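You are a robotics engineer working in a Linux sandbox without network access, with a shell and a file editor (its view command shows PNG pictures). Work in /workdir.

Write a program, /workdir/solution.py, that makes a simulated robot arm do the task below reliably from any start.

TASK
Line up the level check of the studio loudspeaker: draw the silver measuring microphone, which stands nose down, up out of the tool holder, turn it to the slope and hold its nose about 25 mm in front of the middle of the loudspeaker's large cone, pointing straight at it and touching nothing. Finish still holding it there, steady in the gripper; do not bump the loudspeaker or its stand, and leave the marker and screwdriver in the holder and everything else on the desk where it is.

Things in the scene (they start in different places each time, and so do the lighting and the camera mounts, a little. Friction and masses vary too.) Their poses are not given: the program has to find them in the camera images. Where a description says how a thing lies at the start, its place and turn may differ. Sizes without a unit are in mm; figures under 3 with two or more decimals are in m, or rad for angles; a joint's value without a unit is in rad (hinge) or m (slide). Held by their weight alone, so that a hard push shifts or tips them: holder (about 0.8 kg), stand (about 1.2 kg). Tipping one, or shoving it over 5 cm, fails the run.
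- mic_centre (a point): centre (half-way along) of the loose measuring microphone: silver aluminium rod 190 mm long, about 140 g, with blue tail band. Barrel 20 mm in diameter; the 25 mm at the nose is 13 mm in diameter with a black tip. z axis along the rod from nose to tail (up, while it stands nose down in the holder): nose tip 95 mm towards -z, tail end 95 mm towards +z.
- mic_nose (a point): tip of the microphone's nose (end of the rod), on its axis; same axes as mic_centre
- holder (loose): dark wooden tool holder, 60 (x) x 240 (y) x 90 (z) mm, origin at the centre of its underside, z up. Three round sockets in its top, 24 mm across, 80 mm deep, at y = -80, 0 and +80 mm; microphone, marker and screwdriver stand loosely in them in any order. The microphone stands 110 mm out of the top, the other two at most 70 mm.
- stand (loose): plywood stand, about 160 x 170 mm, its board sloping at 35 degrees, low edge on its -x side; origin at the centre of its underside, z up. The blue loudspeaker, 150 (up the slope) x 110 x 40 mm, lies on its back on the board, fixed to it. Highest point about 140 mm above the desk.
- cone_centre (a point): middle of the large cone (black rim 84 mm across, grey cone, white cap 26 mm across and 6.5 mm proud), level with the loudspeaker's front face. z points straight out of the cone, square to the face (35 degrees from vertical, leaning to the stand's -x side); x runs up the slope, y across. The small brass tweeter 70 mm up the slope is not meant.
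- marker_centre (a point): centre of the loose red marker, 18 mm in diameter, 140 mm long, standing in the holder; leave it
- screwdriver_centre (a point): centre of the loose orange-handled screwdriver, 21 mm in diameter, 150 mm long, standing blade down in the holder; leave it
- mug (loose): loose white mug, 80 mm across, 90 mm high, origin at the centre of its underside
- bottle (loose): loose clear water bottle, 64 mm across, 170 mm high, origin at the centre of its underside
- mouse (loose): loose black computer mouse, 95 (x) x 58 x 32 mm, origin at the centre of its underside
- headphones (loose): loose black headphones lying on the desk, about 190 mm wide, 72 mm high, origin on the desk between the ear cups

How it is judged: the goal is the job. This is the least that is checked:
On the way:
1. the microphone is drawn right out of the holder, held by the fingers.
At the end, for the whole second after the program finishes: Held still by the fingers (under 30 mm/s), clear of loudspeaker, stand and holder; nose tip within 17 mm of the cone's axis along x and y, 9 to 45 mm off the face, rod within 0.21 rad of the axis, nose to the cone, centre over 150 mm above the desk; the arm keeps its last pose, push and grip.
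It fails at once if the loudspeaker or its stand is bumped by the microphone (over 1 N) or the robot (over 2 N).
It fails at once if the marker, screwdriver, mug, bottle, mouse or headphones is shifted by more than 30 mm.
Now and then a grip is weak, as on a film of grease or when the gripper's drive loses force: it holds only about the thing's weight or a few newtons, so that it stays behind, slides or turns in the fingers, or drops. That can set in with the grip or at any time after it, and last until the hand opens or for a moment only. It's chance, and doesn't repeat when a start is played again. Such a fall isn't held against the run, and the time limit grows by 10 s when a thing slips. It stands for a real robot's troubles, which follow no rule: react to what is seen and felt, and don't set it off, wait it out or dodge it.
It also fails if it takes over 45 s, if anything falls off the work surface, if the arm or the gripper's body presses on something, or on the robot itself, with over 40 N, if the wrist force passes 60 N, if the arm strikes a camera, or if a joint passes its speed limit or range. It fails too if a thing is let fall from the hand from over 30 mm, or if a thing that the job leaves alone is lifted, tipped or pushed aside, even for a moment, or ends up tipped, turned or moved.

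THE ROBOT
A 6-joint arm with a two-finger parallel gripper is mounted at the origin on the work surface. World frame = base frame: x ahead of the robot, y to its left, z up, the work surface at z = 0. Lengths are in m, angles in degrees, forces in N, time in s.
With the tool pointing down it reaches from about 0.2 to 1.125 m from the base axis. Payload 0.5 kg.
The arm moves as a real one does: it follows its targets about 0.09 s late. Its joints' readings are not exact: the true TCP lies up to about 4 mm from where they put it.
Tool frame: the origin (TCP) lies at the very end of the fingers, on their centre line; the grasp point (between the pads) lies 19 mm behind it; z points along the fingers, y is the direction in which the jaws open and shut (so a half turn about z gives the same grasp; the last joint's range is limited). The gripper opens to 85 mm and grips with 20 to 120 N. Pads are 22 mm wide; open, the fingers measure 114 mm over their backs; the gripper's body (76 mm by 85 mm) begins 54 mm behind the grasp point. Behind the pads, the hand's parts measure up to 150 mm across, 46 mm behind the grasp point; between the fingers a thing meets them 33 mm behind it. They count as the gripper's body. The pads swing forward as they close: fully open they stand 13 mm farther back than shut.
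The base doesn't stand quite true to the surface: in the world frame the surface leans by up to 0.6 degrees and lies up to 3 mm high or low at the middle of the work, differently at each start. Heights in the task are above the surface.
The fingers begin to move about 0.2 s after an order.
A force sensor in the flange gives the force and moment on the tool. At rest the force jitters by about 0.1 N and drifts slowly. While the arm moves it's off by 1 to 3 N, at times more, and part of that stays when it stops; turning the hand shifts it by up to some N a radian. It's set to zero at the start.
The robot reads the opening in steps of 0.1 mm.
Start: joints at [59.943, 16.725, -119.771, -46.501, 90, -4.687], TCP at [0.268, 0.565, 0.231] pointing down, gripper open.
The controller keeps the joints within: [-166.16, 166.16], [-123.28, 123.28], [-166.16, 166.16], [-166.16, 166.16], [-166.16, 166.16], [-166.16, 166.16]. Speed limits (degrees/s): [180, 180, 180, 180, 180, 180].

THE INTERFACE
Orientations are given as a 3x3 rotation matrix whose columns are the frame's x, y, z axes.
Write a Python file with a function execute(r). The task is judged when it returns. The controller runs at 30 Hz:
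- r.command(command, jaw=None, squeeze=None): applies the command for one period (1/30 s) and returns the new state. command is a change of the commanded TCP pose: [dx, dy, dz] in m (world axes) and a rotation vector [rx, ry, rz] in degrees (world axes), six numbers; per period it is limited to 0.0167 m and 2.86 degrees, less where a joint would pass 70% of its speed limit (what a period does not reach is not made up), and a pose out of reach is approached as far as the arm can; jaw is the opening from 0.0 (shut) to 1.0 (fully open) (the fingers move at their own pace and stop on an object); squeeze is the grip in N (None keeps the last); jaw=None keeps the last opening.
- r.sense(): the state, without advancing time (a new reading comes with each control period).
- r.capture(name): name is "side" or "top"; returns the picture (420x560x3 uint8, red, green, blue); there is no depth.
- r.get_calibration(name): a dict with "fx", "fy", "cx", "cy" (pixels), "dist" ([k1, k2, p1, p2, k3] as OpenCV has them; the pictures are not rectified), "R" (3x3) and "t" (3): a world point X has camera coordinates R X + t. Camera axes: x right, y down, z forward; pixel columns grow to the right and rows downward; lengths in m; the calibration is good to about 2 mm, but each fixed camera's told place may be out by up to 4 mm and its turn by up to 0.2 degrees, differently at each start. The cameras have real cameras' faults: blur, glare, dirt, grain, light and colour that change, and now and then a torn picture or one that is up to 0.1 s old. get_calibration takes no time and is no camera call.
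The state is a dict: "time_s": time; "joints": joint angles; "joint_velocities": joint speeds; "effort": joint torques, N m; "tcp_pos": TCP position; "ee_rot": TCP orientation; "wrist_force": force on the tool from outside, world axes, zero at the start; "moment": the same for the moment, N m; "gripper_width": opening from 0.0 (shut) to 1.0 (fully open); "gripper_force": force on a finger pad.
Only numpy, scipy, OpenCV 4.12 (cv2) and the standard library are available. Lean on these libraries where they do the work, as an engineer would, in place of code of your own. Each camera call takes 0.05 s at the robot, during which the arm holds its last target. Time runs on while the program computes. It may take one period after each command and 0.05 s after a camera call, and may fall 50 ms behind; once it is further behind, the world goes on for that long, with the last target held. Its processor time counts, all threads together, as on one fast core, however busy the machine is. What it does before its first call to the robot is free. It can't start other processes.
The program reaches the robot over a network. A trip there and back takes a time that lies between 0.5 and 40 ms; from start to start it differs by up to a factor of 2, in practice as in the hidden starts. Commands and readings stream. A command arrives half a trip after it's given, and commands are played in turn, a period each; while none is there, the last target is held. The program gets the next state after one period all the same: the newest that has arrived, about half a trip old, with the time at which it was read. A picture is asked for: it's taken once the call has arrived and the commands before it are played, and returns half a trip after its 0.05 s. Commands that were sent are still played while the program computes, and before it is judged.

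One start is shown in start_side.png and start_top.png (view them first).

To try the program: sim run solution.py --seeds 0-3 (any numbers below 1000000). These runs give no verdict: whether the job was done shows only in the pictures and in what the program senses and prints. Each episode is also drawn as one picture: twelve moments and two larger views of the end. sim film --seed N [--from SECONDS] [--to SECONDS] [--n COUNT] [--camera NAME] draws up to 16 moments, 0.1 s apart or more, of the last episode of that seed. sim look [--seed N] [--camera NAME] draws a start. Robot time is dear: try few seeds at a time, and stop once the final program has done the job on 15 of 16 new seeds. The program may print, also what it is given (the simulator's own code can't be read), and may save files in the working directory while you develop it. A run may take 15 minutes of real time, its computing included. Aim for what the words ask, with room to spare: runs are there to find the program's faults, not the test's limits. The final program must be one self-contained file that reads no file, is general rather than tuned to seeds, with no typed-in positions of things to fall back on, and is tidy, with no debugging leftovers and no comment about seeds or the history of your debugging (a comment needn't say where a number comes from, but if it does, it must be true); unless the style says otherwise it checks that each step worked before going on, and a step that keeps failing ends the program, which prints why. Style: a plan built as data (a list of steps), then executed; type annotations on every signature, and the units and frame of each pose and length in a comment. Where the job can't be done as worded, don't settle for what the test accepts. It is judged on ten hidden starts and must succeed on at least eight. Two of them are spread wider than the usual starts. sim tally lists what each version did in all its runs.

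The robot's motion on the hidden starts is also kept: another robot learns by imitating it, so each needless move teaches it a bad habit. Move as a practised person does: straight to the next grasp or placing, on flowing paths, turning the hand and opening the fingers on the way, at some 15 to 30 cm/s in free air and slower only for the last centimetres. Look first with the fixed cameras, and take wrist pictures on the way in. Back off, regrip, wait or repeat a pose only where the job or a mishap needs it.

View /workdir/start_side.png

View /workdir/start_top.png

```bash
cd /workdir; ls -la; sim --help; sim run --help; sim look --help; sim film --help; nproc; python3 -c "import matplotlib; print(matplotlib.__version__)"
```

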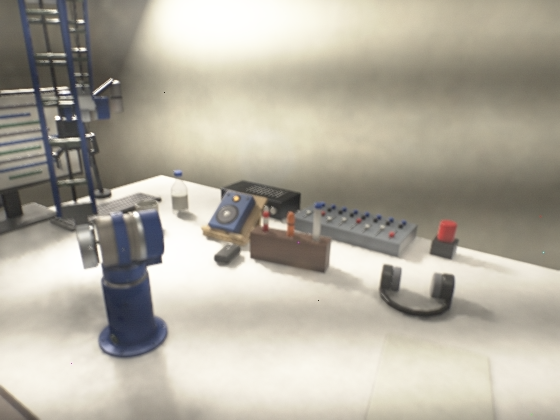

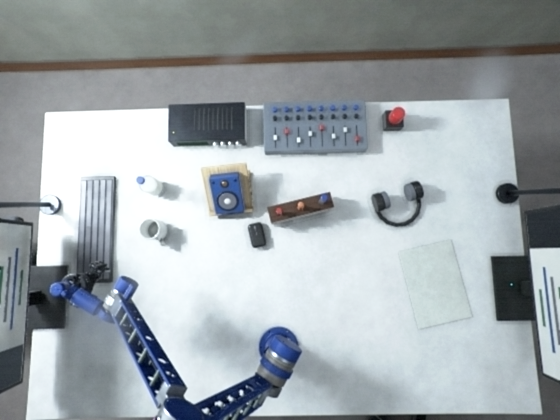

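```text
total 532
drwxr-xr-x  3 agent agent   4096 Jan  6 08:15 .
drwxr-xr-x 23 root  root    4096 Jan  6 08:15 ..
drwxr-xr-x  2 agent agent   4096 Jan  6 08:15 pics
-rw-r--r--  1 agent agent 262473 Jan  1  1970 start_side.png
-rw-r--r--  1 agent agent 264088 Jan  1  1970 start_top.png
usage: sim [-h] {run,look,film,tally} ...

positional arguments:
  {run,look,film,tally}

options:
  -h, --help            show this help message and exit
usage: sim run [-h] [--seeds SEEDS] [--film] program

positional arguments:
  program

options:
  -h, --help     show this help message and exit
  --seeds SEEDS
  --film
usage: sim look [-h] [--seed SEED] [--camera CAMERA]

options:
  -h, --help       show this help message and exit
  --seed SEED
  --camera CAMERA
usage: sim film [-h] [--seed SEED] [--from START] [--to STOP] [--n N]
                [--camera CAMERA]

options:
  -h, --help       show this help message and exit
  --seed SEED
  --from START
  --to STOP
  --n N
  --camera CAMERA
4
Traceback (most recent call last):
  File "<string>", line 1, in <module>
    import matplotlib; print(matplotlib.__version__)
    ^^^^^^^^^^^^^^^^^
ModuleNotFoundError: No module named 'matplotlib'
```

```bash
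cd /workdir; mkdir -p data; cat > grab.py <<'E'
import numpy as np, pickle, time, os
def execute(r):
    s=r.sense()
    d={'s':s,'cal':{n:r.get_calibration(n) for n in('side','top')},'img':{'side':[],'top':[]}}
    for i in range(3):
        for n in('side','top'): d['img'][n].append(r.capture(n))
    k=len(os.listdir('data'))
    pickle.dump(d,open('data/%d.pkl'%time.time_ns(),'wb'))
    print(s,d['cal'],r.sense()['time_s'])
E
time sim run grab.py --seeds 0-1; ls data pics; sim look --seed 2; sim tally
```

```text
seed 0: ran (1.8 s)
  peaks (forces smoothed over 0.04 s; joint_speed as a share of its limit): {'wrist_N': 0.06, 'joint_speed': 0.0}
  printed:
    {'time_s': 0.0, 'joints': array([  59.94240443,   16.76973274, -119.84650211,  -46.47052795,
             90.00009055,   -4.68839648]), 'joint_velocities': array([ 0.03824285, -0.00802021, -0.1163215 , -0.14194133, -0.14178702,
           -0.00856483]), 'effort': array([-3.78579154e-02, -2.30035433e+01,  9.14655879e+00, -1.75641991e+00,
            1.95536104e-03,  2.57942650e-03]), 'tcp_pos': array([0.26738098, 0.56402735, 0.23015983]), 'ee_rot': array([[ 4.28447845e-01,  9.03565614e-01, -1.27511224e-03],
           [ 9.03562959e-01, -4.28449691e-01, -2.20028575e-03],
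           [-2.53442399e-03, -2.09436499e-04, -9.99996766e-01]]), 'wrist_force': array([0., 0., 0.]), 'moment': array([-8.82271168e-05, -1.24138372e-03,  7.50925922e-04]), 'gripper_force': 0.0, 'gripper_width': 1.0003278688524588} {'side': {'fx': 412.7375, 'fy': 412.7375, 'cx': 267.425, 'cy': 230.41249999999997, 'dist': array([-0.0166,  0.    ,  0.    ,  0.    ,  0.    ]), 'R': array([[ 0.54746811, -0.8368067 ,  0.0057631 ],
           [-0.32020844, -0.21584432, -0.92243037],
           [ 0.77313984,  0.50315582, -0.38612045]]), 't': array([-0.31854339,  0.23632678,  0.90183805])}, 'top': {'fx': 372.89000000000004, 'fy': 372.89000000000004, 'cx': 279.5, 'cy': 209.5, 'dist': array([-0.05,  0.06,  0.  ,  0.  ,  0.  ]), 'R': array([[-0.00590596, -0.99997423, -0.00408175],
           [-0.99081381,  0.00640324, -0.13508144],
           [ 0.1351041 ,  0.00324647, -0.99082609]]), 't': array([-0.04053715,  0.51660552,  1.37124572])}} 0.4833
seed 1: ran (1.77 s)
  peaks (forces smoothed over 0.04 s; joint_speed as a share of its limit): {'wrist_N': 0.15, 'joint_speed': 0.0}
  printed:
    {'time_s': 0.0, 'joints': array([  59.94356981,   16.77008094, -119.84244881,  -46.4708818 ,
             90.0004253 ,   -4.68643047]), 'joint_velocities': array([-0.0203659 ,  0.03150051, -0.11990559,  0.01330805,  0.10677436,
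            0.0933341 ]), 'effort': array([-1.33766530e-01, -1.75095536e+01,  1.32698597e+01, -1.76470120e+00,
            6.00982810e-03,  6.01301435e-03]), 'tcp_pos': array([0.26738839, 0.56406788, 0.23018958]), 'ee_rot': array([[ 4.28460560e-01,  9.03559627e-01, -1.24464315e-03],
           [ 9.03557126e-01, -4.28462317e-01, -2.13606955e-03],
           [-2.46334889e-03, -2.09384630e-04, -9.99996944e-01]]), 'wrist_force': array([0., 0., 0.]), 'moment': array([0.01438834, 0.00959168, 0.00542169]), 'gripper_force': 0.0, 'gripper_width': 1.0003278688524588} {'side': {'fx': 412.7375, 'fy': 412.7375, 'cx': 267.425, 'cy': 230.41249999999997, 'dist': array([-0.0166,  0.    ,  0.    ,  0.    ,  0.    ]), 'R': array([[ 0.53586397, -0.84386985, -0.02708297],
           [-0.35653485, -0.19709257, -0.91325649],
           [ 0.76533176,  0.49903728, -0.40648382]]), 't': array([-0.2957545 ,  0.25436796,  0.90474479])}, 'top': {'fx': 372.89000000000004, 'fy': 372.89000000000004, 'cx': 279.5, 'cy': 209.5, 'dist': array([-0.05,  0.06,  0.  ,  0.  ,  0.  ]), 'R': array([[-0.02041724, -0.99979096, -0.00108639],
           [-0.99086084,  0.02037976, -0.13333966],
           [ 0.13333393, -0.00164596, -0.9910698 ]]), 't': array([-0.0218918 ,  0.51325791,  1.39439513])}} 0.4583
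2 run
data:
1799223423827305383.pkl
1799223423873608020.pkl

pics:
picture: /workdir/pics/look_1.png
version 1, grab.py: 2 runs, on seeds 0-1; peak wrist force 0 N, highest fall 0 mm, largest shift of a thing to be left alone 0 mm
The program as it stands hasn't run.

real	0m3.749s
user	0m0.023s
sys	0m0.004s
```

```bash
cd /workdir; sed -i 's/    print(s,d.*//' grab.py; rm data/*; for s in $(seq 0 15); do sim run grab.py --seeds $s >/dev/null; mv data/1???????????*.pkl data/s$s.pkl; done; ls data
cat > view.py <<'E'
import pickle,cv2,numpy as np
for n,(x0,x1,y0,y1) in (('top',(130,430,120,290)),('side',(150,450,160,330))):
    T=[]
    for s in range(16):
        d=pickle.load(open(f'data/s{s}.pkl','rb'))
        im=cv2.resize(d['img'][n][0][y0:y1,x0:x1,::-1],None,fx=1.6,fy=1.6,interpolation=cv2.INTER_CUBIC)
        cv2.putText(im,str(s),(5,20),0,.7,(0,0,255),2);T.append(im)
    cv2.imwrite(f'm_{n}.png',np.vstack([np.hstack(T[i:i+4]) for i in range(0,16,4)]))
E
python3 view.py
```

View /workdir/m_top.png

View /workdir/m_side.png

```text
s0.pkl
s1.pkl
s10.pkl
s11.pkl
s12.pkl
s13.pkl
s14.pkl
s15.pkl
s2.pkl
s3.pkl
s4.pkl
s5.pkl
s6.pkl
s7.pkl
s8.pkl
s9.pkl
```

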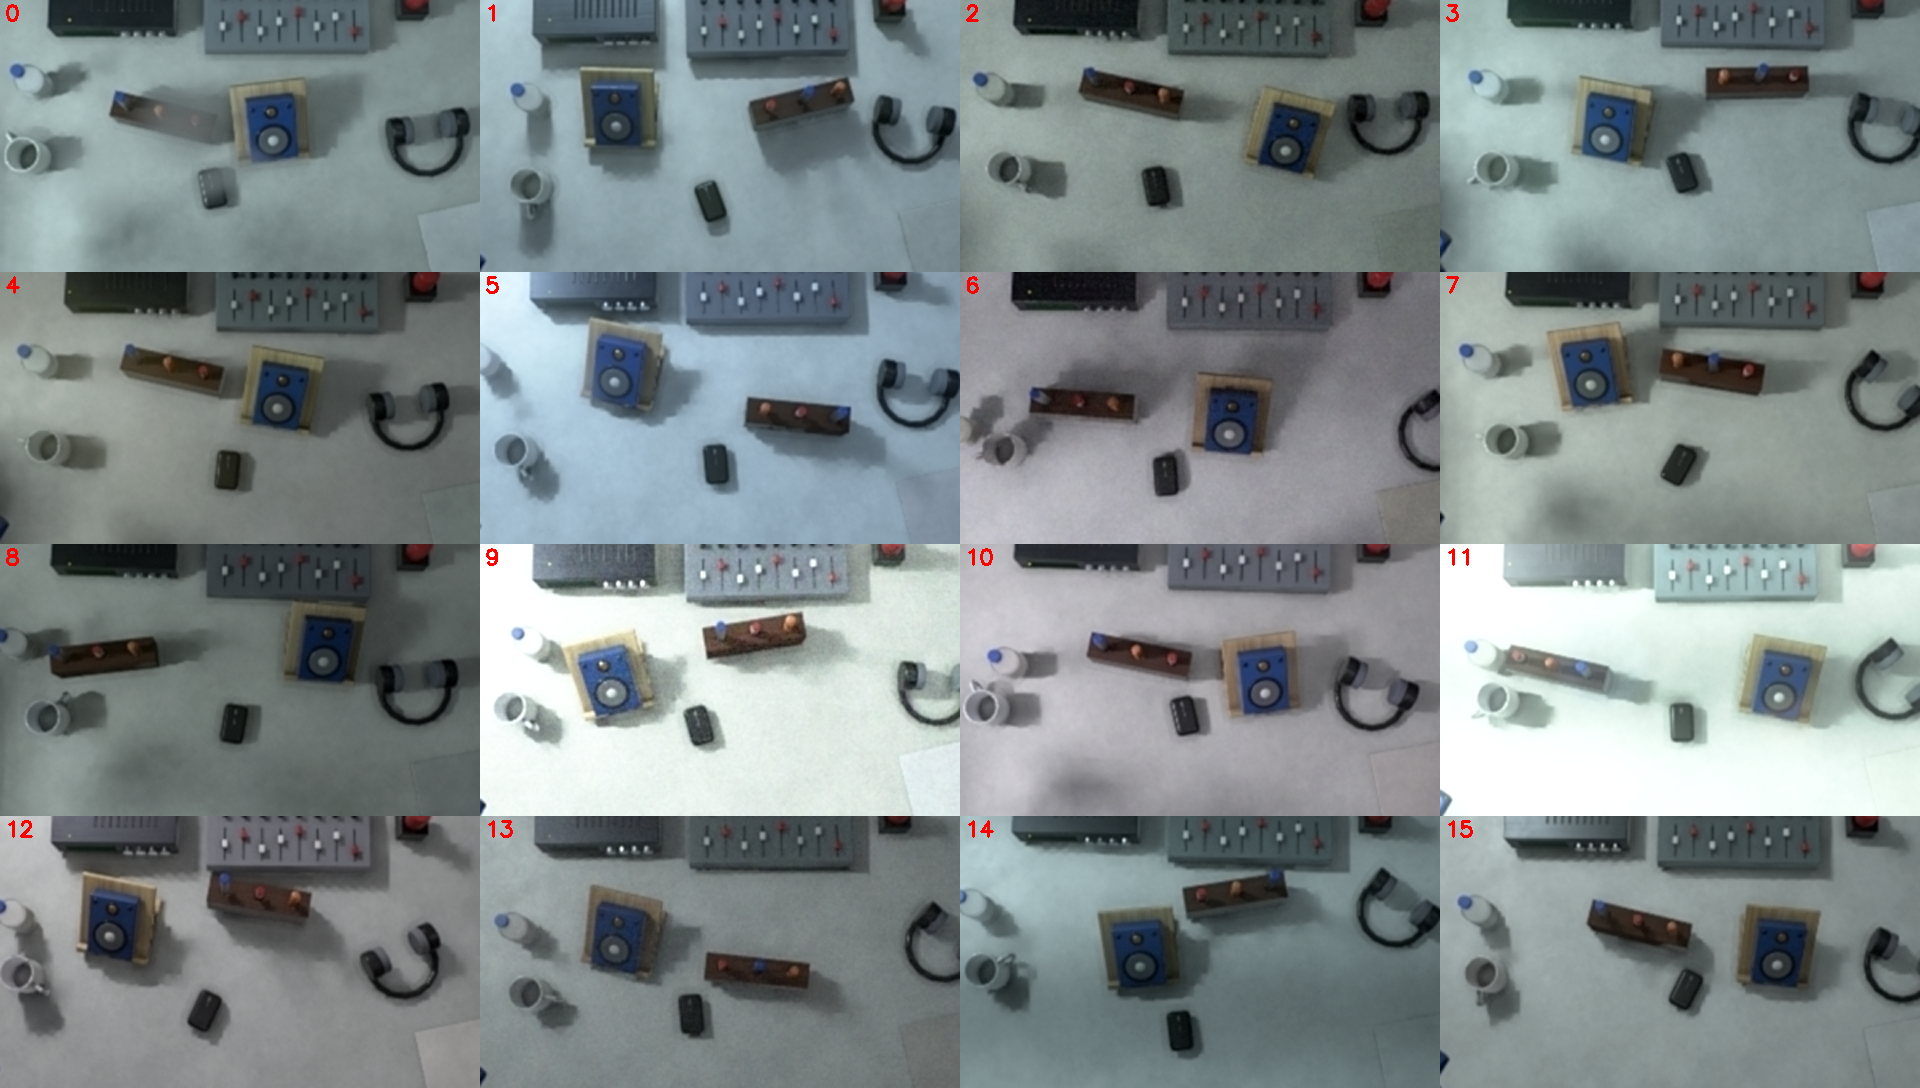

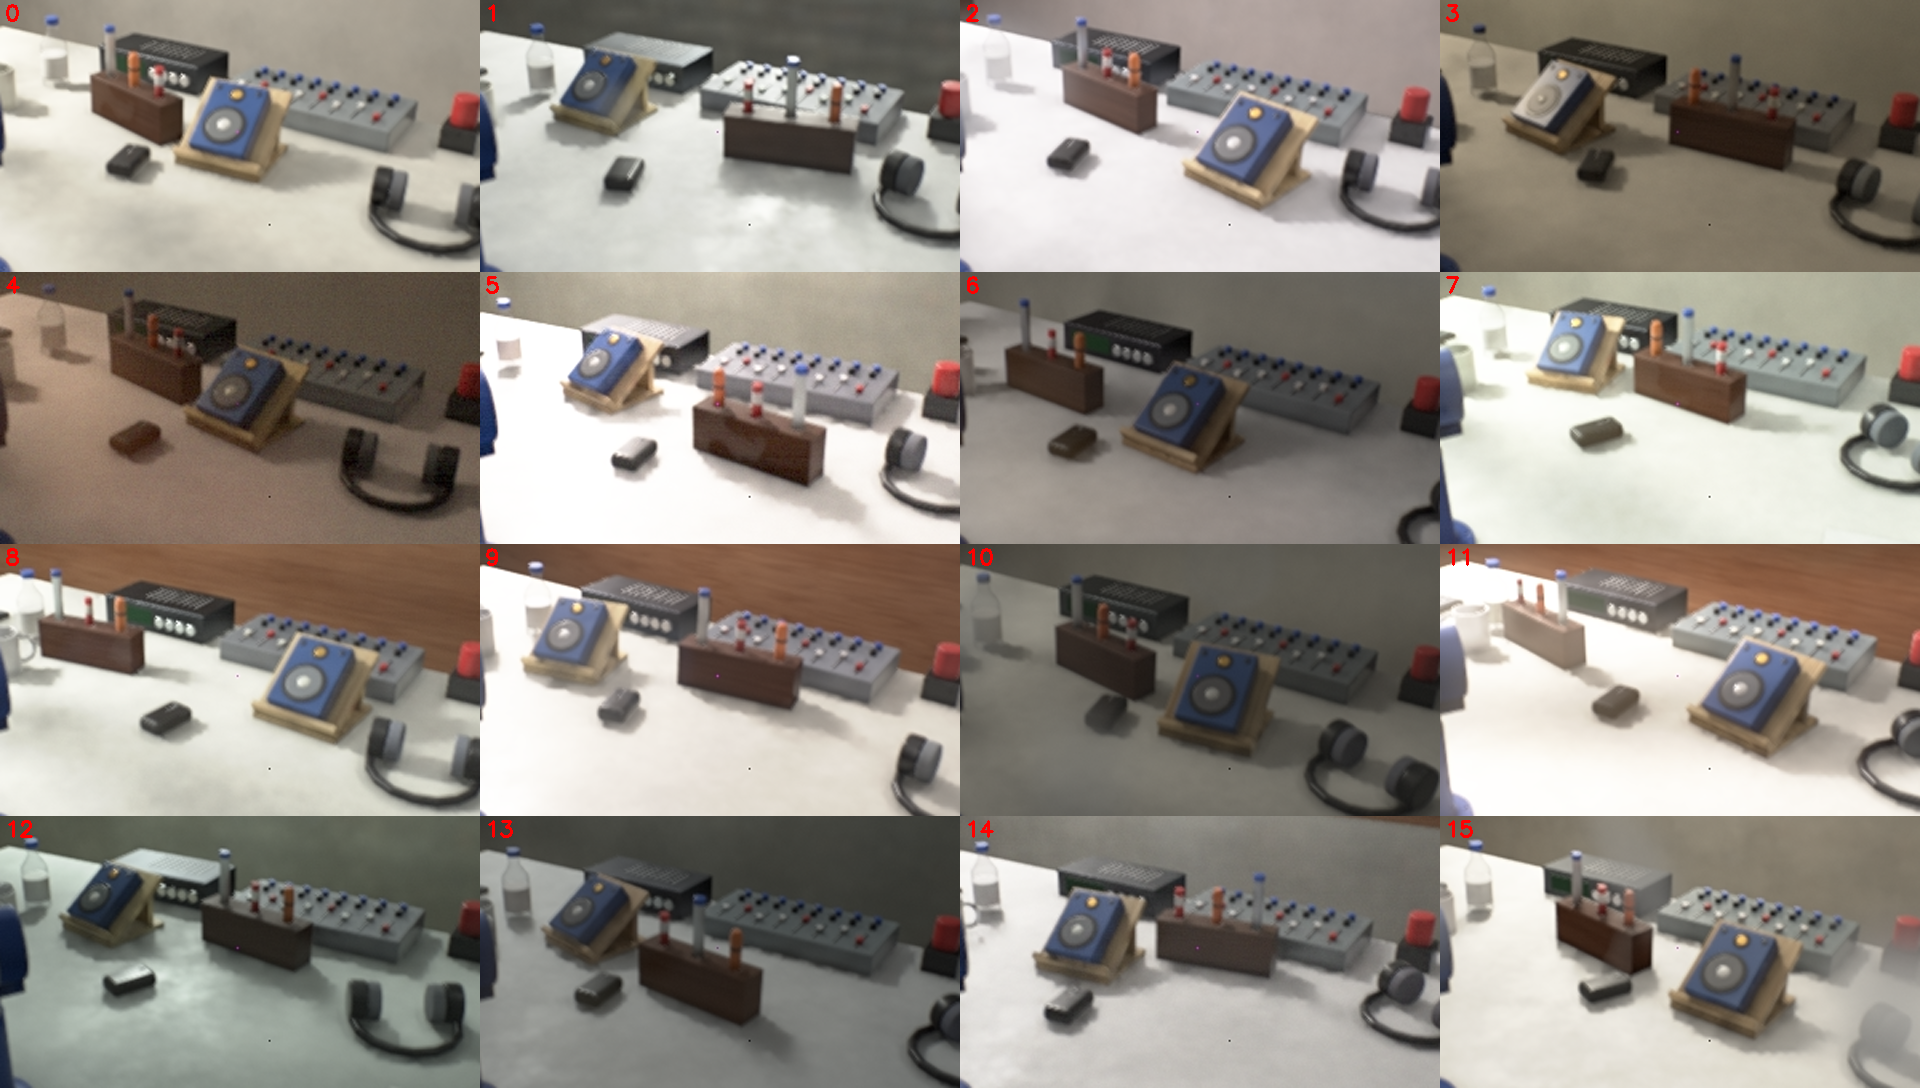

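```bash
cd /workdir; cat > view2.py <<'E'
import pickle,cv2,numpy as np
T=[]
for s,n,x0,y0 in ((7,'top',185,135),(7,'side',195,170),(0,'top',190,140),(0,'side',195,170),(11,'top',135,150),(11,'side',165,160)):
    d=pickle.load(open(f'data/s{s}.pkl','rb'))
    im=np.mean(d['img'][n],0).astype(np.uint8)
    T.append(cv2.resize(im[y0:y0+110,x0:x0+160,::-1],None,fx=5,fy=5,interpolation=cv2.INTER_CUBIC))
cv2.imwrite('z.png',np.vstack([np.hstack(T[i:i+2]) for i in range(0,6,2)]))
for s in range(16):
    d=pickle.load(open(f'data/s{s}.pkl','rb'))
    print(s,[(np.round(-c['R'].T@c['t'],3),round(c['fx'],1)) for c in d['cal'].values()],[[round(float(np.abs(I[0].astype(int)-I[k]).mean()),1) for k in (1,2)] for I in d['img'].values()])
E
python3 view2.py
```

View /workdir/z.png

```text
0 [(array([-0.447, -0.669,  0.568]), 412.7), (array([ 0.326, -0.048,  1.428]), 372.9)] [[0.4, 3.8], [0.5, 0.5]]
1 [(array([-0.443, -0.651,  0.592]), 412.7), (array([ 0.322, -0.03 ,  1.45 ]), 372.9)] [[3.6, 3.9], [4.8, 0.6]]
2 [(array([-0.453, -0.654,  0.599]), 412.7), (array([ 0.317, -0.023,  1.453]), 372.9)] [[7.9, 7.1], [3.7, 3.9]]
3 [(array([-0.473, -0.646,  0.555]), 412.7), (array([ 0.32 , -0.034,  1.449]), 372.9)] [[2.9, 2.9], [0.8, 1.0]]
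4 [(array([-0.429, -0.678,  0.608]), 412.7), (array([ 0.321, -0.04 ,  1.455]), 372.9)] [[4.2, 3.6], [7.8, 2.4]]
5 [(array([-0.465, -0.659,  0.581]), 412.7), (array([ 0.321, -0.031,  1.438]), 372.9)] [[2.3, 3.8], [0.6, 0.6]]
6 [(array([-0.442, -0.667,  0.589]), 412.7), (array([ 0.359, -0.048,  1.443]), 372.9)] [[8.1, 0.9], [5.1, 2.1]]
7 [(array([-0.467, -0.676,  0.579]), 412.7), (array([ 0.303, -0.05 ,  1.432]), 372.9)] [[4.0, 0.9], [6.1, 0.7]]
8 [(array([-0.431, -0.662,  0.61 ]), 412.7), (array([ 0.346, -0.02 ,  1.444]), 372.9)] [[1.0, 1.0], [6.8, 7.2]]
9 [(array([-0.43 , -0.648,  0.6  ]), 412.7), (array([ 0.329, -0.027,  1.452]), 372.9)] [[2.1, 2.1], [20.1, 16.6]]
10 [(array([-0.428, -0.65 ,  0.611]), 412.7), (array([ 0.357, -0.042,  1.46 ]), 372.9)] [[9.1, 0.9], [1.3, 1.3]]
11 [(array([-0.444, -0.666,  0.605]), 412.7), (array([ 0.312, -0.033,  1.455]), 372.9)] [[27.6, 2.5], [25.3, 14.8]]
12 [(array([-0.467, -0.647,  0.598]), 412.7), (array([ 0.32 , -0.015,  1.44 ]), 372.9)] [[12.1, 4.8], [11.3, 13.7]]
13 [(array([-0.456, -0.662,  0.602]), 412.7), (array([ 0.354, -0.038,  1.454]), 372.9)] [[2.7, 1.0], [2.1, 2.1]]
14 [(array([-0.458, -0.667,  0.584]), 412.7), (array([ 0.335, -0.027,  1.444]), 372.9)] [[2.2, 2.7], [30.3, 21.4]]
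15 [(array([-0.453, -0.66 ,  0.589]), 412.7), (array([ 0.314, -0.037,  1.449]), 372.9)] [[6.2, 5.7], [11.7, 3.0]]
```

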